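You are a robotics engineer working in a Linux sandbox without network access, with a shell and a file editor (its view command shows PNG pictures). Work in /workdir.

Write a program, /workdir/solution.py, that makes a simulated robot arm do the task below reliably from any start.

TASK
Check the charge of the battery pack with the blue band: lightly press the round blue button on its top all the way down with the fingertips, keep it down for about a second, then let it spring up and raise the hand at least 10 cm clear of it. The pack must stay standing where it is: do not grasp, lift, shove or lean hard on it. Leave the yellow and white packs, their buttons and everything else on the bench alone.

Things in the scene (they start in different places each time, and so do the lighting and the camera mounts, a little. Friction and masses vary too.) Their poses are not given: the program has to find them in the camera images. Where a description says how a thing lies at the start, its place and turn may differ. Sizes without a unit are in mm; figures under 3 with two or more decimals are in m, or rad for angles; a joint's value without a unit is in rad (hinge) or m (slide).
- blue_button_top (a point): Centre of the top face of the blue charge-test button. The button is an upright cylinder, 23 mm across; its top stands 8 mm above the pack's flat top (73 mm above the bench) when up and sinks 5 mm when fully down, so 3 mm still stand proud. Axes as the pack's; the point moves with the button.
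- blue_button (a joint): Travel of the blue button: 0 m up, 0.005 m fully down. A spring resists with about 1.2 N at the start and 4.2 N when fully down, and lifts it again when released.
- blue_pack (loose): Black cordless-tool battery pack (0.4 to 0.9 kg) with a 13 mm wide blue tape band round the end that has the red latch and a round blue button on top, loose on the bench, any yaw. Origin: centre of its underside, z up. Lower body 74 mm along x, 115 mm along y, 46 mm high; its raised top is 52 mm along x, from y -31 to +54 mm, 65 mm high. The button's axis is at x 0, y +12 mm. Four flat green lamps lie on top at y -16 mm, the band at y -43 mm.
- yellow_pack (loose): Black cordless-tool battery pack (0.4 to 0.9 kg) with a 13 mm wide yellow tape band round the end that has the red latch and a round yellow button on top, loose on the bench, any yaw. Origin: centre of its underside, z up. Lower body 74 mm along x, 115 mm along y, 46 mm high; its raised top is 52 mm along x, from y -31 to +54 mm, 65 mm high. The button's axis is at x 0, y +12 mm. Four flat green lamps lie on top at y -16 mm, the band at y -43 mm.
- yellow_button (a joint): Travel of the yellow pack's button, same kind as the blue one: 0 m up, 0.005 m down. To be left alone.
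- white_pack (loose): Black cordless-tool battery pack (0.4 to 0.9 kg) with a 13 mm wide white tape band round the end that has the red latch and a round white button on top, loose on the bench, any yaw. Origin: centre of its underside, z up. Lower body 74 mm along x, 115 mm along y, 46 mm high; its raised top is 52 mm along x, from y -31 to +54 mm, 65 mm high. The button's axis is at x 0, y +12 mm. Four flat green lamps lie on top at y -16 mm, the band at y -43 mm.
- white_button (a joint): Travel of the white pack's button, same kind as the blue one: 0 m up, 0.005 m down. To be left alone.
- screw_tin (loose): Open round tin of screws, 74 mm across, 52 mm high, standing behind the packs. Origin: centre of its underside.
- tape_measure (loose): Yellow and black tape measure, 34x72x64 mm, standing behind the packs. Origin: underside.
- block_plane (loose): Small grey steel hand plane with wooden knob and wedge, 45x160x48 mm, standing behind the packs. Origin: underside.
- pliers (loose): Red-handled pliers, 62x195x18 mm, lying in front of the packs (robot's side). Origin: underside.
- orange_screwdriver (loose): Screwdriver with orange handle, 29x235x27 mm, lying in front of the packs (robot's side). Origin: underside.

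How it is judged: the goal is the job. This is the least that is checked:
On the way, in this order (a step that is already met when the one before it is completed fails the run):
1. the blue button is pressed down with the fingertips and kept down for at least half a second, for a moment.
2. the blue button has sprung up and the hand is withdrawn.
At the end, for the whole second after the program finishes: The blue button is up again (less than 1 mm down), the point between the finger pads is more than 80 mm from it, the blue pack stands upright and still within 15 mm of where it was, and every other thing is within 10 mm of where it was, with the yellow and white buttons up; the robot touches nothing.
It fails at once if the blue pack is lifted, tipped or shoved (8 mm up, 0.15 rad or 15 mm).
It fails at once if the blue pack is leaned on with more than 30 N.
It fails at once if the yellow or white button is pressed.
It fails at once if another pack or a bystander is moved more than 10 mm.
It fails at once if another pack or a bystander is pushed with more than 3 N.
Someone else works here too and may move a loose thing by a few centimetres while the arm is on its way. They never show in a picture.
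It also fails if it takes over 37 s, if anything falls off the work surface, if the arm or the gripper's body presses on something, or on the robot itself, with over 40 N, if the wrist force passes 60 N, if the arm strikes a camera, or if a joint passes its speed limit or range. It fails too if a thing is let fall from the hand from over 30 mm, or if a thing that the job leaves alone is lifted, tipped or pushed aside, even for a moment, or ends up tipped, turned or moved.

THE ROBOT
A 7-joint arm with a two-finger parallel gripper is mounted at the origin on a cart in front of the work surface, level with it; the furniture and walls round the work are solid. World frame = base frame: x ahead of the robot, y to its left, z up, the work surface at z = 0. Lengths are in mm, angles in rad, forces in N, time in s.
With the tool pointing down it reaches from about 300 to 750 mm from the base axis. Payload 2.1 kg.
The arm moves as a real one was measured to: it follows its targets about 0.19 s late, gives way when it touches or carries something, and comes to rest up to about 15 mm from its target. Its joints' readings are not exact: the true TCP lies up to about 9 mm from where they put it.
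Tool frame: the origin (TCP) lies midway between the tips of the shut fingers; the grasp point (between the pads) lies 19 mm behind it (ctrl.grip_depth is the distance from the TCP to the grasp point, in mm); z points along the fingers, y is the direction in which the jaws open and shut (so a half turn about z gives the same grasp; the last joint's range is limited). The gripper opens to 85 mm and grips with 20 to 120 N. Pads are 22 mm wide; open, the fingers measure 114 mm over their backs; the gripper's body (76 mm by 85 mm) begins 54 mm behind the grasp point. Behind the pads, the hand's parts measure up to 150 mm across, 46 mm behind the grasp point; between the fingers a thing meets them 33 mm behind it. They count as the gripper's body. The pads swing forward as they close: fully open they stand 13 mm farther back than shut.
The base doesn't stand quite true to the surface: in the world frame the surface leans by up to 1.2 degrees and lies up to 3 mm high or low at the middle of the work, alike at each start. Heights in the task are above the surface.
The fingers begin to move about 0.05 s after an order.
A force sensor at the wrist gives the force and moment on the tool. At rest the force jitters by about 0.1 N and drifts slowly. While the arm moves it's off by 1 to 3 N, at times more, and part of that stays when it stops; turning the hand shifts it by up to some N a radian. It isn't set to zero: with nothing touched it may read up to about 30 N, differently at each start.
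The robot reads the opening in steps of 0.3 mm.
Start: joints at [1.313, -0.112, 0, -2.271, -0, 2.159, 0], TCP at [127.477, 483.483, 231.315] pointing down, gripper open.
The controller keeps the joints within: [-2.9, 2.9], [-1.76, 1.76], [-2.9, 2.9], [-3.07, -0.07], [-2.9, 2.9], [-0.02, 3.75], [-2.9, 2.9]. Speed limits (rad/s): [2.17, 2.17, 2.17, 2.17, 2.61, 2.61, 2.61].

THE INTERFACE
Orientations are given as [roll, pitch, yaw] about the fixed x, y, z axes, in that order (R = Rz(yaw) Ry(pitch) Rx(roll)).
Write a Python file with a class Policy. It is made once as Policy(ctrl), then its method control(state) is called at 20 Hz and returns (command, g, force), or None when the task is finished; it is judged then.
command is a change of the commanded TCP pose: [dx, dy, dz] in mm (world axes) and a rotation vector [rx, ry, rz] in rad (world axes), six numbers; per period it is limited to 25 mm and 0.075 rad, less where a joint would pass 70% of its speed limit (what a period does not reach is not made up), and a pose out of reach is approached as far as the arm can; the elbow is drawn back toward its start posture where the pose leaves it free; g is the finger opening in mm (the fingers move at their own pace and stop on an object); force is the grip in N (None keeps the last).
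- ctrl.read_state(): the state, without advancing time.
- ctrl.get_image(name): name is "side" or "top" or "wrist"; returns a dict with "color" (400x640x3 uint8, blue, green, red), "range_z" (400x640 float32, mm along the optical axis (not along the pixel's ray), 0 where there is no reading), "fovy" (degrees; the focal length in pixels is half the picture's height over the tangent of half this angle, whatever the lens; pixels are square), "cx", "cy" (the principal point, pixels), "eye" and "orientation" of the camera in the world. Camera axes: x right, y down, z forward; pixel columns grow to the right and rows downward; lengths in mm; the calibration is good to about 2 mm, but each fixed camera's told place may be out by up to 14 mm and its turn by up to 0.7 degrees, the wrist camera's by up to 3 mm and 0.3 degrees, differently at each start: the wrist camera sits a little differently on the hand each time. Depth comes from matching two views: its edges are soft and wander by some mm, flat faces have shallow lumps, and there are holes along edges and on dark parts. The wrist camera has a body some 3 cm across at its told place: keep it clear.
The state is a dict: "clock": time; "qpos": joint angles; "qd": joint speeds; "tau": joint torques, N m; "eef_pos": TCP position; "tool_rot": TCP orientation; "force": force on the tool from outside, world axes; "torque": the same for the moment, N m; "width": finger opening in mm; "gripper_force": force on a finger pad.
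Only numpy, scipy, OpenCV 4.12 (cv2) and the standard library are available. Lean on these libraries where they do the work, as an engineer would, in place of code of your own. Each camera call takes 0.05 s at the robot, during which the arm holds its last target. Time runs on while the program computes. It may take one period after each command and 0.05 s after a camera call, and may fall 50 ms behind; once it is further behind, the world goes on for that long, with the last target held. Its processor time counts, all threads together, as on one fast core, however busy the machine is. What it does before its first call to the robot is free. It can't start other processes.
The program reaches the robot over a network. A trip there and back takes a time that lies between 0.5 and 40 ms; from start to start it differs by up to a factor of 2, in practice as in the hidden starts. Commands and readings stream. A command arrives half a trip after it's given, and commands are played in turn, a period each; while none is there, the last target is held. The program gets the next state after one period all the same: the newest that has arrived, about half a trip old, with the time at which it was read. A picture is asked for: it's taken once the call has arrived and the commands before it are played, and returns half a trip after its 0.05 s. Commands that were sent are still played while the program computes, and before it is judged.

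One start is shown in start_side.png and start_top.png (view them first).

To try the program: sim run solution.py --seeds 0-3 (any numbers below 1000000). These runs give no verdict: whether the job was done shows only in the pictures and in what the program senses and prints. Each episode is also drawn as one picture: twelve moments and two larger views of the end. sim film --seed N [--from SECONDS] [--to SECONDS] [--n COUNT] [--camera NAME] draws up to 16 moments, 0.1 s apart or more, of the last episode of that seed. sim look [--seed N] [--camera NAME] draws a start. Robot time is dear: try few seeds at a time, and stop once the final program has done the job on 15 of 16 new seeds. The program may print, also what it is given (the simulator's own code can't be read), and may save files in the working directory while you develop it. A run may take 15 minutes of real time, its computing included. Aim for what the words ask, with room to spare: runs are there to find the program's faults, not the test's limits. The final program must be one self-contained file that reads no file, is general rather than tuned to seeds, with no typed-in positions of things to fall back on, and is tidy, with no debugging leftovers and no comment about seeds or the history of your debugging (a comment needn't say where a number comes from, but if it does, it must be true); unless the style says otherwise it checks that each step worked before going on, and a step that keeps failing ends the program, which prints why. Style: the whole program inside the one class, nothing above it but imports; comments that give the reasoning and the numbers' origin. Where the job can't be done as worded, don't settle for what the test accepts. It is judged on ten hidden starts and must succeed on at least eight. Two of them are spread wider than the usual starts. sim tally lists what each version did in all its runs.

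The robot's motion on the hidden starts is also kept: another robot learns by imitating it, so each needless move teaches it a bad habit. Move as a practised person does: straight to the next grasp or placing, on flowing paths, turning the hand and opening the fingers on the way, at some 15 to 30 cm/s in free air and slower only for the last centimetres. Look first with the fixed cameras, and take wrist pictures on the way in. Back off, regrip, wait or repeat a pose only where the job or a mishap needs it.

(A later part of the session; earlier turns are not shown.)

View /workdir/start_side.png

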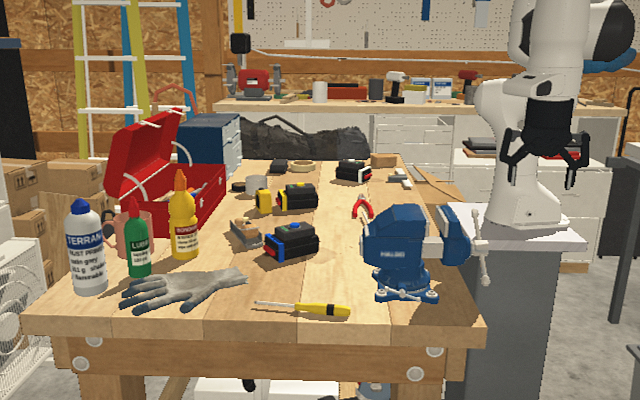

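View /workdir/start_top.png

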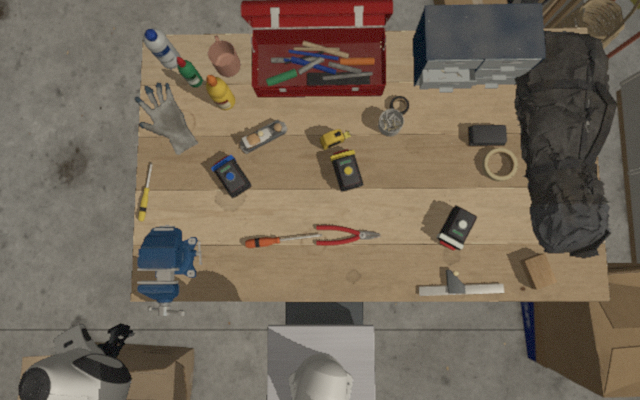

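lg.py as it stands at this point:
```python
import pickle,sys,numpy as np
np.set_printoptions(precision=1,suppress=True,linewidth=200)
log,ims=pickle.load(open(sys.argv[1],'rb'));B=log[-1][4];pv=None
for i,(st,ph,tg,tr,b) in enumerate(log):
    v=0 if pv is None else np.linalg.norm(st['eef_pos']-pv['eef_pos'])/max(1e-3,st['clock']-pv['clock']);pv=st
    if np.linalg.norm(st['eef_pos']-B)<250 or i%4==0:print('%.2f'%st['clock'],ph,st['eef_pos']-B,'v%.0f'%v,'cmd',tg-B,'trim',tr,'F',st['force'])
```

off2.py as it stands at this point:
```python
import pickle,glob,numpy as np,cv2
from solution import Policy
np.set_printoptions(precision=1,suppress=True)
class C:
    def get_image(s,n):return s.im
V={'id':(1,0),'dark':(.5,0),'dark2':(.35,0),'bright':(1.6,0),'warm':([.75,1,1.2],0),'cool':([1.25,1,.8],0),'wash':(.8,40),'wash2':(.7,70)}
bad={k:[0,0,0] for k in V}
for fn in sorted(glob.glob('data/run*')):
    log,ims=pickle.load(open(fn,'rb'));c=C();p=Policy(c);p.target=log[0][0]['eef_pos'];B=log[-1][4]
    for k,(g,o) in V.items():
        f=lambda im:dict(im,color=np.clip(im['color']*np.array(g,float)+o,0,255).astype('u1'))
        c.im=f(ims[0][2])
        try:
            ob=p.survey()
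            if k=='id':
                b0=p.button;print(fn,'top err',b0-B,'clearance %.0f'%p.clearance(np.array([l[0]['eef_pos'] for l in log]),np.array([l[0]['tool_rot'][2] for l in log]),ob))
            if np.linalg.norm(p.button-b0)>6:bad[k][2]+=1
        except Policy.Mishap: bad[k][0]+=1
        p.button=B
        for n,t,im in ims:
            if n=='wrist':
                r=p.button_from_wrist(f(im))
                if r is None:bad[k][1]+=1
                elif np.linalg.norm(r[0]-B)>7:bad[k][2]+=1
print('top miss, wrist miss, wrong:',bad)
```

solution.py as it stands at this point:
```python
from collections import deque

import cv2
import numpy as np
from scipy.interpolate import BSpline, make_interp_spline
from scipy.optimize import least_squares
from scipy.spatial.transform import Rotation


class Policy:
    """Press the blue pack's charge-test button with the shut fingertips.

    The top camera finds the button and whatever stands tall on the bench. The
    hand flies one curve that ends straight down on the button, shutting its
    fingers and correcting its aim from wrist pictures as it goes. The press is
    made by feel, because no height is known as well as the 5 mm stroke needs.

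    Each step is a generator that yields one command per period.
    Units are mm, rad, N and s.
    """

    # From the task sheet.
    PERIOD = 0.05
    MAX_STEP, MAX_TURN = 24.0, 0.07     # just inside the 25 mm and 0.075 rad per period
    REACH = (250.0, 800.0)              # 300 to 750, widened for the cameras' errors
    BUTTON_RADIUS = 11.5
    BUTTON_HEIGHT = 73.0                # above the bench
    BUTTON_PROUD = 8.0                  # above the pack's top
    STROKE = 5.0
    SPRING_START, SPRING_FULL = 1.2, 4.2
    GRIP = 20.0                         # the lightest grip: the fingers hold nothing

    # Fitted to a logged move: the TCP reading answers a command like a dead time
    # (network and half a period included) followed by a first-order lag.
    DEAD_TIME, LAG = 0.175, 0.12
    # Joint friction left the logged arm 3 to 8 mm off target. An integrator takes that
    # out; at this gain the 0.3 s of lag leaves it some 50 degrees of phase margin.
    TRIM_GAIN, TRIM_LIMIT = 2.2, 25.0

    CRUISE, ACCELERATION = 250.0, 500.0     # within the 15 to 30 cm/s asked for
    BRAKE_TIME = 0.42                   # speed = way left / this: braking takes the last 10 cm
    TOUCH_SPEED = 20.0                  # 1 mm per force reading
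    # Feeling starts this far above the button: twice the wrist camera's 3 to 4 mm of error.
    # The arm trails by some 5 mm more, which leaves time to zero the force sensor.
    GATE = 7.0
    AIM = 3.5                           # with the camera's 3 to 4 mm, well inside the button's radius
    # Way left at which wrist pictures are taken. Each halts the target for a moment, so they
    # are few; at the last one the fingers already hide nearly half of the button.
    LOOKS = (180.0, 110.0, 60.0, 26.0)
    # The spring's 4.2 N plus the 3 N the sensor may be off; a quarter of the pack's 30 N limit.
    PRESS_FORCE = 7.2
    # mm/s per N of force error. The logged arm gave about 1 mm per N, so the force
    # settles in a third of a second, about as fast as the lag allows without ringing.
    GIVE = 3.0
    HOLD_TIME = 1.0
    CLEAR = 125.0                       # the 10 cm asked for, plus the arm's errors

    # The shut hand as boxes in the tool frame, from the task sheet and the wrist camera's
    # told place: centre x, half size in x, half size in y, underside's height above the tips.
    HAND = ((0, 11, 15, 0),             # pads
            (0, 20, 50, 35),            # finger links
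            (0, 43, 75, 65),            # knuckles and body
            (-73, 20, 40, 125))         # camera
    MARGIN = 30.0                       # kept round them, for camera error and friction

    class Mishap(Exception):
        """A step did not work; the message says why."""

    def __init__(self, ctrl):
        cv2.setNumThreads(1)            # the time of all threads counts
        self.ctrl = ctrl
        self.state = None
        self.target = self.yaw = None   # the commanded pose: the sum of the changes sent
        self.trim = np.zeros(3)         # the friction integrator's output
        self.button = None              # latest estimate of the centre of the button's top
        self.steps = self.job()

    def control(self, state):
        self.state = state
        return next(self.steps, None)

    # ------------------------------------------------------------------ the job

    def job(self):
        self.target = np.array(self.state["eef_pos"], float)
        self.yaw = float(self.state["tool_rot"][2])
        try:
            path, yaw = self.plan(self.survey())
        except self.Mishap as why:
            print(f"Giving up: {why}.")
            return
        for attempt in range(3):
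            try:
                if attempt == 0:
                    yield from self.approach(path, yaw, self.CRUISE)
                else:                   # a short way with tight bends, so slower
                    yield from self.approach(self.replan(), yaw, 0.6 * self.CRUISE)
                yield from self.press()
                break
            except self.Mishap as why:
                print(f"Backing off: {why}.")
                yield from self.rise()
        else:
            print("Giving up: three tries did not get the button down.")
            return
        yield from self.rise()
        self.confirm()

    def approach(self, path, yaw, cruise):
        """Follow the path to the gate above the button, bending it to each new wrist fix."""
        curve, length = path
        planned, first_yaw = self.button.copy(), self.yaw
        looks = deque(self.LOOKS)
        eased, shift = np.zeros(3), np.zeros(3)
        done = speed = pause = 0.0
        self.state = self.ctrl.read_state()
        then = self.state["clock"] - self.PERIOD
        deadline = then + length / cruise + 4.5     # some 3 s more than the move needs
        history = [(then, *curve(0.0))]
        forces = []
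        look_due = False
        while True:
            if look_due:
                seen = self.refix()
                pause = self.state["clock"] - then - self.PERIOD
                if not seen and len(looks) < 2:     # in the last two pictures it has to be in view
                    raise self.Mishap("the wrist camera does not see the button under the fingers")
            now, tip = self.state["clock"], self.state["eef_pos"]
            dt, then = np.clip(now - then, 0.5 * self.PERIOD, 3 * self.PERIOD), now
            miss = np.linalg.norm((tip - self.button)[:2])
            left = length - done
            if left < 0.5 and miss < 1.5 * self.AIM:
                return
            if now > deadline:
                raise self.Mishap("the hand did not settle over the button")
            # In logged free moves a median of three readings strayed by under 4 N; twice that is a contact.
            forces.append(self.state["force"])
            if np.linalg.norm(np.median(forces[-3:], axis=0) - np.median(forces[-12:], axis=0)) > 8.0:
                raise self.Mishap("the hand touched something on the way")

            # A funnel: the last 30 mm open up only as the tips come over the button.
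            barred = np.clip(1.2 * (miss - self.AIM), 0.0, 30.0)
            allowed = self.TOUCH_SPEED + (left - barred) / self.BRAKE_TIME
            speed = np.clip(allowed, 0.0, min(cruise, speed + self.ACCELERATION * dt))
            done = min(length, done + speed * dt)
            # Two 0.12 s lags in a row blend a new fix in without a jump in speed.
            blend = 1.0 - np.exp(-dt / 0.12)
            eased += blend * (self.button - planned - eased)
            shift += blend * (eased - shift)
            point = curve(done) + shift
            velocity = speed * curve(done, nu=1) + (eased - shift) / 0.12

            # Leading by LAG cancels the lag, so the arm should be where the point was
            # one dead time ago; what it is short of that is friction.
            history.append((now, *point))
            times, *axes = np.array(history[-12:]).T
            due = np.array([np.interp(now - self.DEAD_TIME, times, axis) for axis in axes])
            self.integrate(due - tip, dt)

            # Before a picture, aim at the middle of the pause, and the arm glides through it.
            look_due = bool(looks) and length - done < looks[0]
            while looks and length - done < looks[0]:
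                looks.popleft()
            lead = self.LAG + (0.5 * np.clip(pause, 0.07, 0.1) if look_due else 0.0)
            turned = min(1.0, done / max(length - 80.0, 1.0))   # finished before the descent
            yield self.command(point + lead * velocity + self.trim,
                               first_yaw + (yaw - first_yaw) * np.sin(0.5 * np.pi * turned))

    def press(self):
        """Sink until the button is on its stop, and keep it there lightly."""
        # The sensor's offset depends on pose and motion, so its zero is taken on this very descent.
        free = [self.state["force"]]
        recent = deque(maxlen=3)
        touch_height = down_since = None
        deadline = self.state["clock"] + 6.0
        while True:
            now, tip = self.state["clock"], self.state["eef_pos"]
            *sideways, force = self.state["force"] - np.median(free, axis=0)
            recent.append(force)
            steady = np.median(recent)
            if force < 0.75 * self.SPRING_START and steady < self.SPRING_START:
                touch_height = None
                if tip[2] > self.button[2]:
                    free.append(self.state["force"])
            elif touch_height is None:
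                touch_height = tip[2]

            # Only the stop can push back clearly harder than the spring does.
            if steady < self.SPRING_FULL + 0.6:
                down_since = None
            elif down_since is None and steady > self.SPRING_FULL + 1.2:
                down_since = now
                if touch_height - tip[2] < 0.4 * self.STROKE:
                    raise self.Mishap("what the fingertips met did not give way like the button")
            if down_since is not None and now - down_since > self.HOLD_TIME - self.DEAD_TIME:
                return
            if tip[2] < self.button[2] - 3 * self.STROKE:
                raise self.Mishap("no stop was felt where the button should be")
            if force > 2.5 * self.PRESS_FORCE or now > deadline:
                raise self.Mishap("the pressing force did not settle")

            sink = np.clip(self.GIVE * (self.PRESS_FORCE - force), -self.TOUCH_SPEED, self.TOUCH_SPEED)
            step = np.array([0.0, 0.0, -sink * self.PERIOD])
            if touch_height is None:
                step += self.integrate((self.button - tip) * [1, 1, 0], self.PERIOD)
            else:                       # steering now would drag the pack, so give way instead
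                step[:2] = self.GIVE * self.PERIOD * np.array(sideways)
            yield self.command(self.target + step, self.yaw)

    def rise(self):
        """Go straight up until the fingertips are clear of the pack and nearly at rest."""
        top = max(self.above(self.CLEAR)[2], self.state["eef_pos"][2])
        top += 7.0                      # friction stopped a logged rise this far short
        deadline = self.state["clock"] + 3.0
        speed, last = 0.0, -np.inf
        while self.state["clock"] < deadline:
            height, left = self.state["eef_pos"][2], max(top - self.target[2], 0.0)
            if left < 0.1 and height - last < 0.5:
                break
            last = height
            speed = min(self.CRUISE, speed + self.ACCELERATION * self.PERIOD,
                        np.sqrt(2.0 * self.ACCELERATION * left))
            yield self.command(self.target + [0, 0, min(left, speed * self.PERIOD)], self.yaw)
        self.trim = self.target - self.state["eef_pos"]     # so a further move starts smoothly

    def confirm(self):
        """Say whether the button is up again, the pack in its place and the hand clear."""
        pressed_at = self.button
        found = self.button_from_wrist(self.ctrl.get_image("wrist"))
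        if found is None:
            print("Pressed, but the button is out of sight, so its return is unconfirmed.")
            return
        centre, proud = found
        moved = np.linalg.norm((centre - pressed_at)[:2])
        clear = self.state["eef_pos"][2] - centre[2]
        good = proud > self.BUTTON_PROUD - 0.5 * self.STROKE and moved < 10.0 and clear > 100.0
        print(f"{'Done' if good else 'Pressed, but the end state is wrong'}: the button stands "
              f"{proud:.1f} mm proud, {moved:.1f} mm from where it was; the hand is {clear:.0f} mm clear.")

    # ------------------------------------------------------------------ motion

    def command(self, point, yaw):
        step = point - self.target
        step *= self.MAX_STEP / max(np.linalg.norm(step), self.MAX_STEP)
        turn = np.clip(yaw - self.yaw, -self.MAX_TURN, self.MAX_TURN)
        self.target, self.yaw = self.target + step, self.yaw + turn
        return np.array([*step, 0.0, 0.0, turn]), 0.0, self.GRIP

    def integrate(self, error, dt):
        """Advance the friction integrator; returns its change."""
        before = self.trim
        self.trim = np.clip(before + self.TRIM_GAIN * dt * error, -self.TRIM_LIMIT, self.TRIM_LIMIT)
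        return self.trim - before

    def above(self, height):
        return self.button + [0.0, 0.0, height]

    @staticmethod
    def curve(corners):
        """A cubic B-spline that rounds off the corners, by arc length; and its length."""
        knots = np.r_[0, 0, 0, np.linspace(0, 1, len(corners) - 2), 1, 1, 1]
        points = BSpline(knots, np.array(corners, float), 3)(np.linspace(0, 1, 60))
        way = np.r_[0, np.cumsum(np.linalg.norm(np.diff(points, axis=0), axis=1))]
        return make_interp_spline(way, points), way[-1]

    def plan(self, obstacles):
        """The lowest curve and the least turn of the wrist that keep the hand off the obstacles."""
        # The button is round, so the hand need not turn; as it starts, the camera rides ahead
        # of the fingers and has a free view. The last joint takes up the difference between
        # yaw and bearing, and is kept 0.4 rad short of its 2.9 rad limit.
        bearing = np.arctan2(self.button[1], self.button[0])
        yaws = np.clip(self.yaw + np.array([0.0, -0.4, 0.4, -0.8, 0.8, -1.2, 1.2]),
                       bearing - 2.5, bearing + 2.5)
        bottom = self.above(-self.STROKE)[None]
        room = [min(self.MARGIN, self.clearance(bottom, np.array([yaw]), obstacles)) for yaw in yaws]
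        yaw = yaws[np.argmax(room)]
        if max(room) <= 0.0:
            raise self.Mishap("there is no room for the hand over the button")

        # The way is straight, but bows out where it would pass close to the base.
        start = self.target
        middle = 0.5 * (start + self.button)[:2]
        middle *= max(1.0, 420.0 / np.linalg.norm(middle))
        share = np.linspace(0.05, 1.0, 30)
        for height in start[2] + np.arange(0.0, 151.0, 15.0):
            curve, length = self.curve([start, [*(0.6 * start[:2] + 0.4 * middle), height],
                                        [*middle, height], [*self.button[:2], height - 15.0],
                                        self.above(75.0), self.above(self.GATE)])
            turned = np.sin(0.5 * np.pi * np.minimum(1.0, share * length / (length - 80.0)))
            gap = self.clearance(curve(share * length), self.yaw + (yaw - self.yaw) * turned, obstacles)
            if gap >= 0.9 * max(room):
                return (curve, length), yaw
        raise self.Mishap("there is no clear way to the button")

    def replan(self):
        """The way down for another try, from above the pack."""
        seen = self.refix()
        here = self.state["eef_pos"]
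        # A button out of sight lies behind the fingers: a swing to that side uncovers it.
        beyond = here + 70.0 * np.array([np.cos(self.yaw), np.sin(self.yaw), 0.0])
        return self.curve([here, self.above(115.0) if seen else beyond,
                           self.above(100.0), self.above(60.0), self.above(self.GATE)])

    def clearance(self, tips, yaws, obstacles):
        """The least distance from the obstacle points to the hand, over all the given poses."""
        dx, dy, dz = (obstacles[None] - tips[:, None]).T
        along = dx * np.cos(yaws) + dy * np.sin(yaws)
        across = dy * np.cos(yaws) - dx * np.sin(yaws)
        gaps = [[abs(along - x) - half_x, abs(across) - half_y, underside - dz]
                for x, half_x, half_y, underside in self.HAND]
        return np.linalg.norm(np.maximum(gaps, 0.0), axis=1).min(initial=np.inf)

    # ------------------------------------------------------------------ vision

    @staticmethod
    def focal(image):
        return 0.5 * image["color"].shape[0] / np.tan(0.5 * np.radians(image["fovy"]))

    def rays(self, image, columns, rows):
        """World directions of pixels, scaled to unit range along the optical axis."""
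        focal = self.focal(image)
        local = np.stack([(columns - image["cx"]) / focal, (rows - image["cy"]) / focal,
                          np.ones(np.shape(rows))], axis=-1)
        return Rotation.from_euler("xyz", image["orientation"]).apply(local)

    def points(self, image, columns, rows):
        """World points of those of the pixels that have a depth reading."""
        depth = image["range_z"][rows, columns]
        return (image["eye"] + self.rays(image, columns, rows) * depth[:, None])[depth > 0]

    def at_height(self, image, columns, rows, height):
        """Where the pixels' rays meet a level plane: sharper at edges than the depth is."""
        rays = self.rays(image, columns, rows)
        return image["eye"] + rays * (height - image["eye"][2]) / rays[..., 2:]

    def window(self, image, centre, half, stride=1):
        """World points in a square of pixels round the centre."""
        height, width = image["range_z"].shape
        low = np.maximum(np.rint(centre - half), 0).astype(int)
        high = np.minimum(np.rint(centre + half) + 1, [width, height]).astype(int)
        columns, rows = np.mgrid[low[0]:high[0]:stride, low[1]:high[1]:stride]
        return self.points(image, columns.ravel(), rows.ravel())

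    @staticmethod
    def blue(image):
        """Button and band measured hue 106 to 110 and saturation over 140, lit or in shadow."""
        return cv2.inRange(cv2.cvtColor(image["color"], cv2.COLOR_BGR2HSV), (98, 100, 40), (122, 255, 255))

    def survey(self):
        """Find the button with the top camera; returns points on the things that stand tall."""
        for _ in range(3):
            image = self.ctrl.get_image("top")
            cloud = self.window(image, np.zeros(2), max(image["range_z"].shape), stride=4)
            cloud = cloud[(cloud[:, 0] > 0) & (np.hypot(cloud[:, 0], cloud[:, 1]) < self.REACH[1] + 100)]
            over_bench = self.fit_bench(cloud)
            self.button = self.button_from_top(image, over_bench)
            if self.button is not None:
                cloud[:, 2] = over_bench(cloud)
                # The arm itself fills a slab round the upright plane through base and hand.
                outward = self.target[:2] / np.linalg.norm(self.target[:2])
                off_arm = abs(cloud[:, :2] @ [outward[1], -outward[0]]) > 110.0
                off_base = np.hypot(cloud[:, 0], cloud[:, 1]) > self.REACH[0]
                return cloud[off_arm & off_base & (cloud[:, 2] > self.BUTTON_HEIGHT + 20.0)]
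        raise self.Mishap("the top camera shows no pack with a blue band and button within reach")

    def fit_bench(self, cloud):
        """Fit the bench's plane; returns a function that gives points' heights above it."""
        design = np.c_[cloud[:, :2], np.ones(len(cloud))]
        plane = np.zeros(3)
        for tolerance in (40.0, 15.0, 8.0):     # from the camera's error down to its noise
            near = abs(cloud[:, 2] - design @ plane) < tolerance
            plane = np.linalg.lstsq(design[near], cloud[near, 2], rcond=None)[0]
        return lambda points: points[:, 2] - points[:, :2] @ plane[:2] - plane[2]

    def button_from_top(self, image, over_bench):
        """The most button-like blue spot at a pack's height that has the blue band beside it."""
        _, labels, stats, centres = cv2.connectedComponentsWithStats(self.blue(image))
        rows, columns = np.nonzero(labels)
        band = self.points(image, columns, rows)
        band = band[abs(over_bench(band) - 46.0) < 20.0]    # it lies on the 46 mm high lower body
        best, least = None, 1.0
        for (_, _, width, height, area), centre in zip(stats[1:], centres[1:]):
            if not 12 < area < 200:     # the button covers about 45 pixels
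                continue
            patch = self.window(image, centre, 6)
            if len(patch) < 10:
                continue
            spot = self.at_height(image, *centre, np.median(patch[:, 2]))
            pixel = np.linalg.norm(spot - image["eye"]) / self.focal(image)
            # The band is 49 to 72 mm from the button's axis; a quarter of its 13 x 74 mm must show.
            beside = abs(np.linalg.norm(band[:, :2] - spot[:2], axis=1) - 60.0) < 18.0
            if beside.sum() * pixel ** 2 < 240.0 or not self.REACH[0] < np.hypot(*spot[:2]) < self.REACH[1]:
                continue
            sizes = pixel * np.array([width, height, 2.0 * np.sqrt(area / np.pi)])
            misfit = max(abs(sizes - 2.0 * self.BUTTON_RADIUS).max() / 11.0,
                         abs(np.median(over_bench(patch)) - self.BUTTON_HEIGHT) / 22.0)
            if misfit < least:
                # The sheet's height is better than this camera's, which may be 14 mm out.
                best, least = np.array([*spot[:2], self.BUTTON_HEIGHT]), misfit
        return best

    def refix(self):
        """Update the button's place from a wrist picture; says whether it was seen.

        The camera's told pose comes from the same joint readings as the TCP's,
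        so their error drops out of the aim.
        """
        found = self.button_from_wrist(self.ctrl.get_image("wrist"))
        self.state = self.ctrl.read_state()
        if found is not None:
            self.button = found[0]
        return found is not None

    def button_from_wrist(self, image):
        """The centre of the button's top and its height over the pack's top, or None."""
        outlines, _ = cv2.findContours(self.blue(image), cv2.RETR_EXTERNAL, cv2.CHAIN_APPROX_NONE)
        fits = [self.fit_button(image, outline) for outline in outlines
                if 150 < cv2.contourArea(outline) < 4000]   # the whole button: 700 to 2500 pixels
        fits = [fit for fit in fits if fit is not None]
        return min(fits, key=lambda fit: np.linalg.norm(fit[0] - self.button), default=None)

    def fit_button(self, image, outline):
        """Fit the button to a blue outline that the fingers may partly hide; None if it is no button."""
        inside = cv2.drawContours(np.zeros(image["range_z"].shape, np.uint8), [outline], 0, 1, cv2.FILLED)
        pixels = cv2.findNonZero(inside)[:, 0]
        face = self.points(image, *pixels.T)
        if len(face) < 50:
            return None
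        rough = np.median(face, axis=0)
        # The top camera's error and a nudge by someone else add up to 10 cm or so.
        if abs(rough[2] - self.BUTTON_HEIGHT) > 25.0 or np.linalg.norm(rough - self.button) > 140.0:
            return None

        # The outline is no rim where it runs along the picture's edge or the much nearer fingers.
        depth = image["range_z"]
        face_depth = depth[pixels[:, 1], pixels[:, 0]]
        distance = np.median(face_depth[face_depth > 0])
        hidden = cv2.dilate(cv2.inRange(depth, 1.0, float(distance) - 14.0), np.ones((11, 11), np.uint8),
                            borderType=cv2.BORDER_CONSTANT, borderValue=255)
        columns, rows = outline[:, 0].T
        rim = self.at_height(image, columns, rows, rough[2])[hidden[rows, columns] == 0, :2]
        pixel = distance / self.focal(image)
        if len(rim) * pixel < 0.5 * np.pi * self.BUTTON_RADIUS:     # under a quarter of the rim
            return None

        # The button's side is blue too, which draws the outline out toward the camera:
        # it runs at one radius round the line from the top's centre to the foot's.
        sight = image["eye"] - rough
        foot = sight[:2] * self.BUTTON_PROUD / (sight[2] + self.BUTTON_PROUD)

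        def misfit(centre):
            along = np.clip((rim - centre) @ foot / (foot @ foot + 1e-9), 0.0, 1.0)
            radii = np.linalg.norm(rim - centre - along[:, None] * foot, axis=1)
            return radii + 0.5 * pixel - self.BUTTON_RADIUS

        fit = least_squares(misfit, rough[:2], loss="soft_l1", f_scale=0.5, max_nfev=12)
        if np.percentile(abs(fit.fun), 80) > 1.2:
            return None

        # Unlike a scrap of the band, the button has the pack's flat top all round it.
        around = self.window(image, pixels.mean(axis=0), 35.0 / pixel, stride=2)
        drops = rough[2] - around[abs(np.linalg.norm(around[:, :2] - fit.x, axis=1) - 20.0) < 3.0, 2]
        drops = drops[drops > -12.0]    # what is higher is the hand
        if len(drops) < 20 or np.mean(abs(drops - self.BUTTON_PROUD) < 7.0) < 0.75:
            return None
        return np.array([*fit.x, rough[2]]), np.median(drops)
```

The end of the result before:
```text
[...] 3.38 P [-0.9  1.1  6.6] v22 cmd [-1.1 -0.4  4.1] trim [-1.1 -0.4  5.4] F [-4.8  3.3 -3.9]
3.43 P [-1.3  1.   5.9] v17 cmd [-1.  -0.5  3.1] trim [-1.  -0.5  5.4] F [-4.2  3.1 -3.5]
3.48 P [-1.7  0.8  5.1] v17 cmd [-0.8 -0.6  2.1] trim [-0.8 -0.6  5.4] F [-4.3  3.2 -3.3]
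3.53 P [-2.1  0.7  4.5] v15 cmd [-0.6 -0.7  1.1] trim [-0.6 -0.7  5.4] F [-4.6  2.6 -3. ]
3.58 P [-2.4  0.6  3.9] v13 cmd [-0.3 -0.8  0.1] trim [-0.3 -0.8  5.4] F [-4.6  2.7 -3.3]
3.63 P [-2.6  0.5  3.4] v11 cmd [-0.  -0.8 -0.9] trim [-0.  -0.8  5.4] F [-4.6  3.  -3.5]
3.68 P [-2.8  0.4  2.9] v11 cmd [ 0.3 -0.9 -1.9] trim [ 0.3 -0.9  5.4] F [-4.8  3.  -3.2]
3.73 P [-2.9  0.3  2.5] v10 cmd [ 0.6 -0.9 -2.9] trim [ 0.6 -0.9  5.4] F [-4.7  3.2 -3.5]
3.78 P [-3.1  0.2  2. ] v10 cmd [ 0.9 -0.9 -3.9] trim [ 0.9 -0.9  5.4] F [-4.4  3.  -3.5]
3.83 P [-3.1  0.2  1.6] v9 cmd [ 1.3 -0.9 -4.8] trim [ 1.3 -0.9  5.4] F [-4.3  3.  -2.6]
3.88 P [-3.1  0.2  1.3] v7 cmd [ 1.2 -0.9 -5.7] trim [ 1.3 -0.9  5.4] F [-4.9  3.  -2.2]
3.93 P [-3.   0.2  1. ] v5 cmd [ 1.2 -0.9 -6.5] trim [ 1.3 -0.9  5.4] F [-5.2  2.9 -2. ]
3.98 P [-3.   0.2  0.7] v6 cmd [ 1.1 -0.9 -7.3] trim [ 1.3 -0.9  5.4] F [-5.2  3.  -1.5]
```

```bash
cd /workdir; python3 - <<'E'
s=open('solution.py').read()
def rep(a,b):
    global s
    assert s.count(a)==1,a
    s=s.replace(a,b)
i=s.index("    def blue(image):");j=s.index("    def survey")
s=s[:i]+'''    def blue_masks(image):
        """Masks of the blue pixels, to be tried in turn; shape and height reject false finds.

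        Button and band measured hue 106 to 110 and saturation over 140, lit or in shadow.
        The further floors are for light that washes blue out or tints the black pack blue.
        """
        hsv = cv2.cvtColor(image["color"], cv2.COLOR_BGR2HSV)
        return (cv2.inRange(hsv, (92, floor, 22), (124, 255, 255)) for floor in (110, 55, 165))

'''+s[j:]
rep('''            self.button = self.button_from_top(image, over_bench)
''','''            spots = (self.button_from_top(image, mask, over_bench) for mask in self.blue_masks(image))
            self.button = next((spot for spot in spots if spot is not None), None)
''')
rep("def button_from_top(self, image, over_bench)","def button_from_top(self, image, mask, over_bench)")
rep("WithStats(self.blue(image))","WithStats(mask)")
i=s.index("        outlines, _ =");j=s.index("    def fit_button")
s=s[:i]+'''        for mask in self.blue_masks(image):
            # Opening removes specks of colour noise on the dark pack and fingers.
            mask = cv2.morphologyEx(mask, cv2.MORPH_OPEN, np.ones((3, 3), np.uint8))
            outlines, _ = cv2.findContours(mask, cv2.RETR_EXTERNAL, cv2.CHAIN_APPROX_NONE)
            fits = [self.fit_button(image, outline) for outline in outlines
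                    if 150 < cv2.contourArea(outline) < 4000]   # the whole button: 700 to 2500 pixels
            fits = [fit for fit in fits if fit is not None]
            if fits:
                return min(fits, key=lambda fit: np.linalg.norm(fit[0] - self.button))
        return None

'''+s[j:]
rep('''    TRIM_GAIN, TRIM_LIMIT = 2.2, 25.0
''','''    # In height it is slower, or it would wind up during the braking and stall the descent.
    TRIM_GAIN, TRIM_LIMIT = np.array([2.2, 2.2, 0.7]), 25.0
''')
rep("BRAKE_TIME = 0.42 ","BRAKE_TIME = 0.48 ")
rep("braking takes the last 10 cm","braking takes the last 11 cm")
rep('''    # Feeling starts this far above the button: twice the wrist camera's 3 to 4 mm of error.
    # The arm trails by some 5 mm more, which leaves time to zero the force sensor.
    GATE = 7.0''','''    # The path ends GATE above the button: twice the wrist camera's 3 to 4 mm of error.
    # Feeling starts with the trailing arm about TRAIL higher, in time to zero the force sensor.
    GATE, TRAIL = 7.0, 6.0''')
rep("if left < 0.5 and miss < 1.5 * self.AIM:","if (left < 0.5 or tip[2] < self.above(self.GATE + self.TRAIL)[2]) and miss < 1.5 * self.AIM:")
open('solution.py','w').write(s)
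E
python3 off2.py | tail -1; cat solution.py dbg.txt > dev.py; sim run dev.py --seeds 10-11; for k in 24290 8245; do python3 lg.py data/run_$k.pkl | grep -v ' R ' | grep -o ' v[0-9]*' | tr -d '\nv'; echo; done
```

```text
top miss, wrist miss, wrong: {'id': [0, 2, 0], 'dark': [0, 2, 0], 'dark2': [0, 8, 0], 'bright': [0, 2, 0], 'warm': [0, 13, 0], 'cool': [0, 2, 0], 'wash': [0, 2, 0], 'wash2': [0, 8, 0]}
seed 10: ran (9.57 s)
  peaks (forces smoothed over 0.04 s; joint_speed as a share of its limit): {'wrist_N': 9.08, 'joint_speed': 0.36}
  printed:
    plan [ 537.3 -233.7   73. ] 919 turn 0.00 zmax 230
     fix t=3.27 [-43.6 114.3 141.1] (array([ 547.3, -242.8,   79.2]), 7.6) 16ms
     fix t=3.55 [-28.1  60.5 121. ] (array([ 545.6, -243.6,   78.6]), 7.8) 12ms
     fix t=3.88 [-0.8  2.5 79.3] (array([ 544.1, -243.3,   78. ]), 7.8) 20ms
     fix t=4.17 [ 5.6  3.1 35.6] (array([ 544.5, -242.3,   78. ]), 7.7) 40ms
     fix t=8.10 [ -0.5   2.7 129.7] (array([ 544.3, -244.9,   78.4]), 7.6) 16ms
    Done: the button stands 7.6 mm proud, 2.6 mm from where it was; the hand is 129 mm clear.
     press: touch z +1.9 stroke 5.1..5.9 Fmax 8.7 Fend 7.3 Flat 2.5 down 1.20s aim [0.1 0.8] q7 -1.82
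    data/run_24290.pkl
seed 11: ran (7.99 s)
  peaks (forces smoothed over 0.04 s; joint_speed as a share of its limit): {'wrist_N': 9.79, 'joint_speed': 0.36}
  printed:
    plan [460.2 285.5  73. ] 489 turn 0.00 zmax 230
     fix t=1.57 [-95.6  43.1 149.4] (array([488.8, 290.9,  79.1]), 7.3) 20ms
     fix t=1.85 [-62.2   6.  128.5] (array([487.6, 290.2,  78.8]), 7.6) 12ms
     fix t=2.17 [-0.8  0.3 75.9] (array([484.5, 289.4,  78.9]), 7.8) 16ms
     fix t=2.50 [ 5.   7.9 30.8] (array([484.2, 289.9,  78.9]), 7.9) 8ms
     fix t=6.53 [ -2.6   1.  129.9] (array([484.9, 289.1,  78.8]), 7.6) 16ms
    Done: the button stands 7.6 mm proud, 1.1 mm from where it was; the hand is 130 mm clear.
     press: touch z +1.9 stroke 4.6..5.5 Fmax 9.9 Fend 7.6 Flat 2.8 down 1.20s aim [-1.3  0.5] q7 -0.81
    data/run_8245.pkl
seed 10 drawn, picture: /workdir/pics/film_20_10.png
seed 11 drawn, picture: /workdir/pics/film_20_11.png
2 run
 0 12 136 278 289 234 225 241 250 250 240 238 251 269 246 241 241 241 241 243 246 262 255 225 257 285 264 227 207 184 178 160 136 100 68 51 37 30 25 25 24 25 26 25 25 23 22 20 20 20 18 19 18 19 18 11 9 8 8 8 8 8 8 8 8 7 7 4 0 1 0 0 1 1 1 1 0 1 1 1 1 1 1 1 1
 0 11 143 284 285 223 210 211 214 216 222 229 238 253 283 267 226 249 297 288 259 235 192 174 158 130 103 58 33 27 25 26 31 32 32 32 31 30 28 27 25 22 20 20 18 19 18 19 20 21 18 12 8 6 6 7 8 8 9 8 7 7 6 2 1 1 1 1 1 1 1 0 0 1 0 1 1 1 1 0 1
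```

```bash
cd /workdir; python3 - <<'E'
s=open('solution.py').read()
a='''self.HOLD_TIME - self.DEAD_TIME:
                return
'''
assert a in s
s=s.replace(a,'''self.HOLD_TIME - self.DEAD_TIME:
                print(f"Held the button on its stop with {steady:.1f} N; it sank {sunk:.1f} mm once felt.")
                return
''')
a='''                down_since = now
                if touch_height - tip[2] < 0.4'''
assert a in s
s=s.replace(a,'''                down_since, sunk = now, touch_height - tip[2]
                if sunk < 0.4''').replace("touch_height = down_since = None","touch_height = down_since = sunk = None")
s=s.replace("(124, 255, 255)","(130, 255, 255)")
open('solution.py','w').write(s)
E
sed -i "s/if r is None:bad\[k\]\[1\]+=1/if r is None:bad[k][1]+=1;k in('id','warm') and print('   miss',k,round(t,1))/" off2.py; python3 off2.py; cat solution.py
```

```text
data/run_11484.pkl top err [-4.8 14.7 -6.7] clearance 73
   miss warm 3.0
data/run_23477.pkl top err [ 7.9  4.  -1.9] clearance 78
   miss warm 4.8
data/run_24290.pkl top err [-7.2  8.6 -5. ] clearance 68
   miss warm 4.2
data/run_30946.pkl top err [-15.1  26.   -9.6] clearance 66
   miss id 3.0
   miss warm 3.0
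   miss warm 8.7
data/run_34914.pkl top err [-12.3   6.  -10. ] clearance 59
   miss id 3.0
   miss warm 2.5
   miss warm 2.7
   miss warm 3.0
   miss warm 4.2
data/run_35088.pkl top err [  9.8  11.9 -10.5] clearance 74
data/run_37929.pkl top err [-5.3 -9.4 -7.3] clearance 59
data/run_40845.pkl top err [-0.9  4.4 -6.8] clearance 74
   miss warm 2.8
data/run_8245.pkl top err [-24.   -4.5  -5.9] clearance 55
   miss warm 1.6
   miss warm 1.9
top miss, wrist miss, wrong: {'id': [0, 2, 0], 'dark': [0, 2, 0], 'dark2': [0, 8, 0], 'bright': [0, 2, 0], 'warm': [0, 12, 0], 'cool': [0, 2, 0], 'wash': [0, 3, 0], 'wash2': [0, 9, 0]}
from collections import deque

import cv2
import numpy as np
from scipy.interpolate import BSpline, make_interp_spline
from scipy.optimize import least_squares
from scipy.spatial.transform import Rotation


class Policy:
    """Press the blue pack's charge-test button with the shut fingertips.

    The top camera finds the button and whatever stands tall on the bench. The
    hand flies one curve that ends straight down on the button, shutting its
    fingers and correcting its aim from wrist pictures as it goes. The press is
    made by feel, because no height is known as well as the 5 mm stroke needs.

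    Each step is a generator that yields one command per period.
    Units are mm, rad, N and s.
    """

    # From the task sheet.
    PERIOD = 0.05
    MAX_STEP, MAX_TURN = 24.0, 0.07     # just inside the 25 mm and 0.075 rad per period
    REACH = (250.0, 800.0)              # 300 to 750, widened for the cameras' errors
    BUTTON_RADIUS = 11.5
    BUTTON_HEIGHT = 73.0                # above the bench
    BUTTON_PROUD = 8.0                  # above the pack's top
    STROKE = 5.0
    SPRING_START, SPRING_FULL = 1.2, 4.2
    GRIP = 20.0                         # the lightest grip: the fingers hold nothing

    # Fitted to a logged move: the TCP reading answers a command like a dead time
    # (network and half a period included) followed by a first-order lag.
    DEAD_TIME, LAG = 0.175, 0.12
    # Joint friction left the logged arm 3 to 8 mm off target. An integrator takes that
    # out; at this gain the 0.3 s of lag leaves it some 50 degrees of phase margin.
    # In height it is slower, or it would wind up during the braking and stall the descent.
    TRIM_GAIN, TRIM_LIMIT = np.array([2.2, 2.2, 0.7]), 25.0

    CRUISE, ACCELERATION = 250.0, 500.0     # within the 15 to 30 cm/s asked for
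    BRAKE_TIME = 0.48                   # speed = way left / this: braking takes the last 11 cm
    TOUCH_SPEED = 20.0                  # 1 mm per force reading
    # The path ends GATE above the button: twice the wrist camera's 3 to 4 mm of error.
    # Feeling starts with the trailing arm about TRAIL higher, in time to zero the force sensor.
    GATE, TRAIL = 7.0, 6.0
    AIM = 3.5                           # with the camera's 3 to 4 mm, well inside the button's radius
    # Way left at which wrist pictures are taken. Each halts the target for a moment, so they
    # are few; at the last one the fingers already hide nearly half of the button.
    LOOKS = (180.0, 110.0, 60.0, 26.0)
    # The spring's 4.2 N plus the 3 N the sensor may be off; a quarter of the pack's 30 N limit.
    PRESS_FORCE = 7.2
    # mm/s per N of force error. The logged arm gave about 1 mm per N, so the force
    # settles in a third of a second, about as fast as the lag allows without ringing.
    GIVE = 3.0
    HOLD_TIME = 1.0
    CLEAR = 125.0                       # the 10 cm asked for, plus the arm's errors

    # The shut hand as boxes in the tool frame, from the task sheet and the wrist camera's
    # told place: centre x, half size in x, half size in y, underside's height above the tips.
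    HAND = ((0, 11, 15, 0),             # pads
            (0, 20, 50, 35),            # finger links
            (0, 43, 75, 65),            # knuckles and body
            (-73, 20, 40, 125))         # camera
    MARGIN = 30.0                       # kept round them, for camera error and friction

    class Mishap(Exception):
        """A step did not work; the message says why."""

    def __init__(self, ctrl):
        cv2.setNumThreads(1)            # the time of all threads counts
        self.ctrl = ctrl
        self.state = None
        self.target = self.yaw = None   # the commanded pose: the sum of the changes sent
        self.trim = np.zeros(3)         # the friction integrator's output
        self.button = None              # latest estimate of the centre of the button's top
        self.steps = self.job()

    def control(self, state):
        self.state = state
        return next(self.steps, None)

    # ------------------------------------------------------------------ the job

    def job(self):
        self.target = np.array(self.state["eef_pos"], float)
        self.yaw = float(self.state["tool_rot"][2])
        try:
            path, yaw = self.plan(self.survey())
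        except self.Mishap as why:
            print(f"Giving up: {why}.")
            return
        for attempt in range(3):
            try:
                if attempt == 0:
                    yield from self.approach(path, yaw, self.CRUISE)
                else:                   # a short way with tight bends, so slower
                    yield from self.approach(self.replan(), yaw, 0.6 * self.CRUISE)
                yield from self.press()
                break
            except self.Mishap as why:
                print(f"Backing off: {why}.")
                yield from self.rise()
        else:
            print("Giving up: three tries did not get the button down.")
            return
        yield from self.rise()
        self.confirm()

    def approach(self, path, yaw, cruise):
        """Follow the path to the gate above the button, bending it to each new wrist fix."""
        curve, length = path
        planned, first_yaw = self.button.copy(), self.yaw
        looks = deque(self.LOOKS)
        eased, shift = np.zeros(3), np.zeros(3)
        done = speed = pause = 0.0
        self.state = self.ctrl.read_state()
        then = self.state["clock"] - self.PERIOD
        deadline = then + length / cruise + 4.5     # some 3 s more than the move needs
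        history = [(then, *curve(0.0))]
        forces = []
        look_due = False
        while True:
            if look_due:
                seen = self.refix()
                pause = self.state["clock"] - then - self.PERIOD
                if not seen and len(looks) < 2:     # in the last two pictures it has to be in view
                    raise self.Mishap("the wrist camera does not see the button under the fingers")
            now, tip = self.state["clock"], self.state["eef_pos"]
            dt, then = np.clip(now - then, 0.5 * self.PERIOD, 3 * self.PERIOD), now
            miss = np.linalg.norm((tip - self.button)[:2])
            left = length - done
            if (left < 0.5 or tip[2] < self.above(self.GATE + self.TRAIL)[2]) and miss < 1.5 * self.AIM:
                return
            if now > deadline:
                raise self.Mishap("the hand did not settle over the button")
            # In logged free moves a median of three readings strayed by under 4 N; twice that is a contact.
            forces.append(self.state["force"])
            if np.linalg.norm(np.median(forces[-3:], axis=0) - np.median(forces[-12:], axis=0)) > 8.0:
                raise self.Mishap("the hand touched something on the way")

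            # A funnel: the last 30 mm open up only as the tips come over the button.
            barred = np.clip(1.2 * (miss - self.AIM), 0.0, 30.0)
            allowed = self.TOUCH_SPEED + (left - barred) / self.BRAKE_TIME
            speed = np.clip(allowed, 0.0, min(cruise, speed + self.ACCELERATION * dt))
            done = min(length, done + speed * dt)
            # Two 0.12 s lags in a row blend a new fix in without a jump in speed.
            blend = 1.0 - np.exp(-dt / 0.12)
            eased += blend * (self.button - planned - eased)
            shift += blend * (eased - shift)
            point = curve(done) + shift
            velocity = speed * curve(done, nu=1) + (eased - shift) / 0.12

            # Leading by LAG cancels the lag, so the arm should be where the point was
            # one dead time ago; what it is short of that is friction.
            history.append((now, *point))
            times, *axes = np.array(history[-12:]).T
            due = np.array([np.interp(now - self.DEAD_TIME, times, axis) for axis in axes])
            self.integrate(due - tip, dt)

            # Before a picture, aim at the middle of the pause, and the arm glides through it.
            look_due = bool(looks) and length - done < looks[0]
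            while looks and length - done < looks[0]:
                looks.popleft()
            lead = self.LAG + (0.5 * np.clip(pause, 0.07, 0.1) if look_due else 0.0)
            turned = min(1.0, done / max(length - 80.0, 1.0))   # finished before the descent
            yield self.command(point + lead * velocity + self.trim,
                               first_yaw + (yaw - first_yaw) * np.sin(0.5 * np.pi * turned))

    def press(self):
        """Sink until the button is on its stop, and keep it there lightly."""
        # The sensor's offset depends on pose and motion, so its zero is taken on this very descent.
        free = [self.state["force"]]
        recent = deque(maxlen=3)
        touch_height = down_since = sunk = None
        deadline = self.state["clock"] + 6.0
        while True:
            now, tip = self.state["clock"], self.state["eef_pos"]
            *sideways, force = self.state["force"] - np.median(free, axis=0)
            recent.append(force)
            steady = np.median(recent)
            if force < 0.75 * self.SPRING_START and steady < self.SPRING_START:
                touch_height = None
                if tip[2] > self.button[2]:
                    free.append(self.state["force"])
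            elif touch_height is None:
                touch_height = tip[2]

            # Only the stop can push back clearly harder than the spring does.
            if steady < self.SPRING_FULL + 0.6:
                down_since = None
            elif down_since is None and steady > self.SPRING_FULL + 1.2:
                down_since, sunk = now, touch_height - tip[2]
                if sunk < 0.4 * self.STROKE:
                    raise self.Mishap("what the fingertips met did not give way like the button")
            if down_since is not None and now - down_since > self.HOLD_TIME - self.DEAD_TIME:
                print(f"Held the button on its stop with {steady:.1f} N; it sank {sunk:.1f} mm once felt.")
                return
            if tip[2] < self.button[2] - 3 * self.STROKE:
                raise self.Mishap("no stop was felt where the button should be")
            if force > 2.5 * self.PRESS_FORCE or now > deadline:
                raise self.Mishap("the pressing force did not settle")

            sink = np.clip(self.GIVE * (self.PRESS_FORCE - force), -self.TOUCH_SPEED, self.TOUCH_SPEED)
            step = np.array([0.0, 0.0, -sink * self.PERIOD])
            if touch_height is None:
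                step += self.integrate((self.button - tip) * [1, 1, 0], self.PERIOD)
            else:                       # steering now would drag the pack, so give way instead
                step[:2] = self.GIVE * self.PERIOD * np.array(sideways)
            yield self.command(self.target + step, self.yaw)

    def rise(self):
        """Go straight up until the fingertips are clear of the pack and nearly at rest."""
        top = max(self.above(self.CLEAR)[2], self.state["eef_pos"][2])
        top += 7.0                      # friction stopped a logged rise this far short
        deadline = self.state["clock"] + 3.0
        speed, last = 0.0, -np.inf
        while self.state["clock"] < deadline:
            height, left = self.state["eef_pos"][2], max(top - self.target[2], 0.0)
            if left < 0.1 and height - last < 0.5:
                break
            last = height
            speed = min(self.CRUISE, speed + self.ACCELERATION * self.PERIOD,
                        np.sqrt(2.0 * self.ACCELERATION * left))
            yield self.command(self.target + [0, 0, min(left, speed * self.PERIOD)], self.yaw)
        self.trim = self.target - self.state["eef_pos"]     # so a further move starts smoothly

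    def confirm(self):
        """Say whether the button is up again, the pack in its place and the hand clear."""
        pressed_at = self.button
        found = self.button_from_wrist(self.ctrl.get_image("wrist"))
        if found is None:
            print("Pressed, but the button is out of sight, so its return is unconfirmed.")
            return
        centre, proud = found
        moved = np.linalg.norm((centre - pressed_at)[:2])
        clear = self.state["eef_pos"][2] - centre[2]
        good = proud > self.BUTTON_PROUD - 0.5 * self.STROKE and moved < 10.0 and clear > 100.0
        print(f"{'Done' if good else 'Pressed, but the end state is wrong'}: the button stands "
              f"{proud:.1f} mm proud, {moved:.1f} mm from where it was; the hand is {clear:.0f} mm clear.")

    # ------------------------------------------------------------------ motion

    def command(self, point, yaw):
        step = point - self.target
        step *= self.MAX_STEP / max(np.linalg.norm(step), self.MAX_STEP)
        turn = np.clip(yaw - self.yaw, -self.MAX_TURN, self.MAX_TURN)
        self.target, self.yaw = self.target + step, self.yaw + turn
        return np.array([*step, 0.0, 0.0, turn]), 0.0, self.GRIP

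    def integrate(self, error, dt):
        """Advance the friction integrator; returns its change."""
        before = self.trim
        self.trim = np.clip(before + self.TRIM_GAIN * dt * error, -self.TRIM_LIMIT, self.TRIM_LIMIT)
        return self.trim - before

    def above(self, height):
        return self.button + [0.0, 0.0, height]

    @staticmethod
    def curve(corners):
        """A cubic B-spline that rounds off the corners, by arc length; and its length."""
        knots = np.r_[0, 0, 0, np.linspace(0, 1, len(corners) - 2), 1, 1, 1]
        points = BSpline(knots, np.array(corners, float), 3)(np.linspace(0, 1, 60))
        way = np.r_[0, np.cumsum(np.linalg.norm(np.diff(points, axis=0), axis=1))]
        return make_interp_spline(way, points), way[-1]

    def plan(self, obstacles):
        """The lowest curve and the least turn of the wrist that keep the hand off the obstacles."""
        # The button is round, so the hand need not turn; as it starts, the camera rides ahead
        # of the fingers and has a free view. The last joint takes up the difference between
        # yaw and bearing, and is kept 0.4 rad short of its 2.9 rad limit.
        bearing = np.arctan2(self.button[1], self.button[0])
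        yaws = np.clip(self.yaw + np.array([0.0, -0.4, 0.4, -0.8, 0.8, -1.2, 1.2]),
                       bearing - 2.5, bearing + 2.5)
        bottom = self.above(-self.STROKE)[None]
        room = [min(self.MARGIN, self.clearance(bottom, np.array([yaw]), obstacles)) for yaw in yaws]
        yaw = yaws[np.argmax(room)]
        if max(room) <= 0.0:
            raise self.Mishap("there is no room for the hand over the button")

        # The way is straight, but bows out where it would pass close to the base.
        start = self.target
        middle = 0.5 * (start + self.button)[:2]
        middle *= max(1.0, 420.0 / np.linalg.norm(middle))
        share = np.linspace(0.05, 1.0, 30)
        for height in start[2] + np.arange(0.0, 151.0, 15.0):
            curve, length = self.curve([start, [*(0.6 * start[:2] + 0.4 * middle), height],
                                        [*middle, height], [*self.button[:2], height - 15.0],
                                        self.above(75.0), self.above(self.GATE)])
            turned = np.sin(0.5 * np.pi * np.minimum(1.0, share * length / (length - 80.0)))
            gap = self.clearance(curve(share * length), self.yaw + (yaw - self.yaw) * turned, obstacles)
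            if gap >= 0.9 * max(room):
                return (curve, length), yaw
        raise self.Mishap("there is no clear way to the button")

    def replan(self):
        """The way down for another try, from above the pack."""
        seen = self.refix()
        here = self.state["eef_pos"]
        # A button out of sight lies behind the fingers: a swing to that side uncovers it.
        beyond = here + 70.0 * np.array([np.cos(self.yaw), np.sin(self.yaw), 0.0])
        return self.curve([here, self.above(115.0) if seen else beyond,
                           self.above(100.0), self.above(60.0), self.above(self.GATE)])

    def clearance(self, tips, yaws, obstacles):
        """The least distance from the obstacle points to the hand, over all the given poses."""
        dx, dy, dz = (obstacles[None] - tips[:, None]).T
        along = dx * np.cos(yaws) + dy * np.sin(yaws)
        across = dy * np.cos(yaws) - dx * np.sin(yaws)
        gaps = [[abs(along - x) - half_x, abs(across) - half_y, underside - dz]
                for x, half_x, half_y, underside in self.HAND]
        return np.linalg.norm(np.maximum(gaps, 0.0), axis=1).min(initial=np.inf)

    # ------------------------------------------------------------------ vision

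    @staticmethod
    def focal(image):
        return 0.5 * image["color"].shape[0] / np.tan(0.5 * np.radians(image["fovy"]))

    def rays(self, image, columns, rows):
        """World directions of pixels, scaled to unit range along the optical axis."""
        focal = self.focal(image)
        local = np.stack([(columns - image["cx"]) / focal, (rows - image["cy"]) / focal,
                          np.ones(np.shape(rows))], axis=-1)
        return Rotation.from_euler("xyz", image["orientation"]).apply(local)

    def points(self, image, columns, rows):
        """World points of those of the pixels that have a depth reading."""
        depth = image["range_z"][rows, columns]
        return (image["eye"] + self.rays(image, columns, rows) * depth[:, None])[depth > 0]

    def at_height(self, image, columns, rows, height):
        """Where the pixels' rays meet a level plane: sharper at edges than the depth is."""
        rays = self.rays(image, columns, rows)
        return image["eye"] + rays * (height - image["eye"][2]) / rays[..., 2:]

    def window(self, image, centre, half, stride=1):
        """World points in a square of pixels round the centre."""
        height, width = image["range_z"].shape
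        low = np.maximum(np.rint(centre - half), 0).astype(int)
        high = np.minimum(np.rint(centre + half) + 1, [width, height]).astype(int)
        columns, rows = np.mgrid[low[0]:high[0]:stride, low[1]:high[1]:stride]
        return self.points(image, columns.ravel(), rows.ravel())

    @staticmethod
    def blue_masks(image):
        """Masks of the blue pixels, to be tried in turn; shape and height reject false finds.

        Button and band measured hue 106 to 110 and saturation over 140, lit or in shadow.
        The further floors are for light that washes blue out or tints the black pack blue.
        """
        hsv = cv2.cvtColor(image["color"], cv2.COLOR_BGR2HSV)
        return (cv2.inRange(hsv, (92, floor, 22), (130, 255, 255)) for floor in (110, 55, 165))

    def survey(self):
        """Find the button with the top camera; returns points on the things that stand tall."""
        for _ in range(3):
            image = self.ctrl.get_image("top")
            cloud = self.window(image, np.zeros(2), max(image["range_z"].shape), stride=4)
            cloud = cloud[(cloud[:, 0] > 0) & (np.hypot(cloud[:, 0], cloud[:, 1]) < self.REACH[1] + 100)]
            over_bench = self.fit_bench(cloud)
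            spots = (self.button_from_top(image, mask, over_bench) for mask in self.blue_masks(image))
            self.button = next((spot for spot in spots if spot is not None), None)
            if self.button is not None:
                cloud[:, 2] = over_bench(cloud)
                # The arm itself fills a slab round the upright plane through base and hand.
                outward = self.target[:2] / np.linalg.norm(self.target[:2])
                off_arm = abs(cloud[:, :2] @ [outward[1], -outward[0]]) > 110.0
                off_base = np.hypot(cloud[:, 0], cloud[:, 1]) > self.REACH[0]
                return cloud[off_arm & off_base & (cloud[:, 2] > self.BUTTON_HEIGHT + 20.0)]
        raise self.Mishap("the top camera shows no pack with a blue band and button within reach")

    def fit_bench(self, cloud):
        """Fit the bench's plane; returns a function that gives points' heights above it."""
        design = np.c_[cloud[:, :2], np.ones(len(cloud))]
        plane = np.zeros(3)
        for tolerance in (40.0, 15.0, 8.0):     # from the camera's error down to its noise
            near = abs(cloud[:, 2] - design @ plane) < tolerance
            plane = np.linalg.lstsq(design[near], cloud[near, 2], rcond=None)[0]
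        return lambda points: points[:, 2] - points[:, :2] @ plane[:2] - plane[2]

    def button_from_top(self, image, mask, over_bench):
        """The most button-like blue spot at a pack's height that has the blue band beside it."""
        _, labels, stats, centres = cv2.connectedComponentsWithStats(mask)
        rows, columns = np.nonzero(labels)
        band = self.points(image, columns, rows)
        band = band[abs(over_bench(band) - 46.0) < 20.0]    # it lies on the 46 mm high lower body
        best, least = None, 1.0
        for (_, _, width, height, area), centre in zip(stats[1:], centres[1:]):
            if not 12 < area < 200:     # the button covers about 45 pixels
                continue
            patch = self.window(image, centre, 6)
            if len(patch) < 10:
                continue
            spot = self.at_height(image, *centre, np.median(patch[:, 2]))
            pixel = np.linalg.norm(spot - image["eye"]) / self.focal(image)
            # The band is 49 to 72 mm from the button's axis; a quarter of its 13 x 74 mm must show.
            beside = abs(np.linalg.norm(band[:, :2] - spot[:2], axis=1) - 60.0) < 18.0
            if beside.sum() * pixel ** 2 < 240.0 or not self.REACH[0] < np.hypot(*spot[:2]) < self.REACH[1]:
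                continue
            sizes = pixel * np.array([width, height, 2.0 * np.sqrt(area / np.pi)])
            misfit = max(abs(sizes - 2.0 * self.BUTTON_RADIUS).max() / 11.0,
                         abs(np.median(over_bench(patch)) - self.BUTTON_HEIGHT) / 22.0)
            if misfit < least:
                # The sheet's height is better than this camera's, which may be 14 mm out.
                best, least = np.array([*spot[:2], self.BUTTON_HEIGHT]), misfit
        return best

    def refix(self):
        """Update the button's place from a wrist picture; says whether it was seen.

        The camera's told pose comes from the same joint readings as the TCP's,
        so their error drops out of the aim.
        """
        found = self.button_from_wrist(self.ctrl.get_image("wrist"))
        self.state = self.ctrl.read_state()
        if found is not None:
            self.button = found[0]
        return found is not None

    def button_from_wrist(self, image):
        """The centre of the button's top and its height over the pack's top, or None."""
        for mask in self.blue_masks(image):
            # Opening removes specks of colour noise on the dark pack and fingers.
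            mask = cv2.morphologyEx(mask, cv2.MORPH_OPEN, np.ones((3, 3), np.uint8))
            outlines, _ = cv2.findContours(mask, cv2.RETR_EXTERNAL, cv2.CHAIN_APPROX_NONE)
            fits = [self.fit_button(image, outline) for outline in outlines
                    if 150 < cv2.contourArea(outline) < 4000]   # the whole button: 700 to 2500 pixels
            fits = [fit for fit in fits if fit is not None]
            if fits:
                return min(fits, key=lambda fit: np.linalg.norm(fit[0] - self.button))
        return None

    def fit_button(self, image, outline):
        """Fit the button to a blue outline that the fingers may partly hide; None if it is no button."""
        inside = cv2.drawContours(np.zeros(image["range_z"].shape, np.uint8), [outline], 0, 1, cv2.FILLED)
        pixels = cv2.findNonZero(inside)[:, 0]
        face = self.points(image, *pixels.T)
        if len(face) < 50:
            return None
        rough = np.median(face, axis=0)
        # The top camera's error and a nudge by someone else add up to 10 cm or so.
        if abs(rough[2] - self.BUTTON_HEIGHT) > 25.0 or np.linalg.norm(rough - self.button) > 140.0:
            return None

        # The outline is no rim where it runs along the picture's edge or the much nearer fingers.
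        depth = image["range_z"]
        face_depth = depth[pixels[:, 1], pixels[:, 0]]
        distance = np.median(face_depth[face_depth > 0])
        hidden = cv2.dilate(cv2.inRange(depth, 1.0, float(distance) - 14.0), np.ones((11, 11), np.uint8),
                            borderType=cv2.BORDER_CONSTANT, borderValue=255)
        columns, rows = outline[:, 0].T
        rim = self.at_height(image, columns, rows, rough[2])[hidden[rows, columns] == 0, :2]
        pixel = distance / self.focal(image)
        if len(rim) * pixel < 0.5 * np.pi * self.BUTTON_RADIUS:     # under a quarter of the rim
            return None

        # The button's side is blue too, which draws the outline out toward the camera:
        # it runs at one radius round the line from the top's centre to the foot's.
        sight = image["eye"] - rough
        foot = sight[:2] * self.BUTTON_PROUD / (sight[2] + self.BUTTON_PROUD)

        def misfit(centre):
            along = np.clip((rim - centre) @ foot / (foot @ foot + 1e-9), 0.0, 1.0)
            radii = np.linalg.norm(rim - centre - along[:, None] * foot, axis=1)
            return radii + 0.5 * pixel - self.BUTTON_RADIUS

        fit = least_squares(misfit, rough[:2], loss="soft_l1", f_scale=0.5, max_nfev=12)
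        if np.percentile(abs(fit.fun), 80) > 1.2:
            return None

        # Unlike a scrap of the band, the button has the pack's flat top all round it.
        around = self.window(image, pixels.mean(axis=0), 35.0 / pixel, stride=2)
        drops = rough[2] - around[abs(np.linalg.norm(around[:, :2] - fit.x, axis=1) - 20.0) < 3.0, 2]
        drops = drops[drops > -12.0]    # what is higher is the hand
        if len(drops) < 20 or np.mean(abs(drops - self.BUTTON_PROUD) < 7.0) < 0.75:
            return None
        return np.array([*fit.x, rough[2]]), np.median(drops)
```

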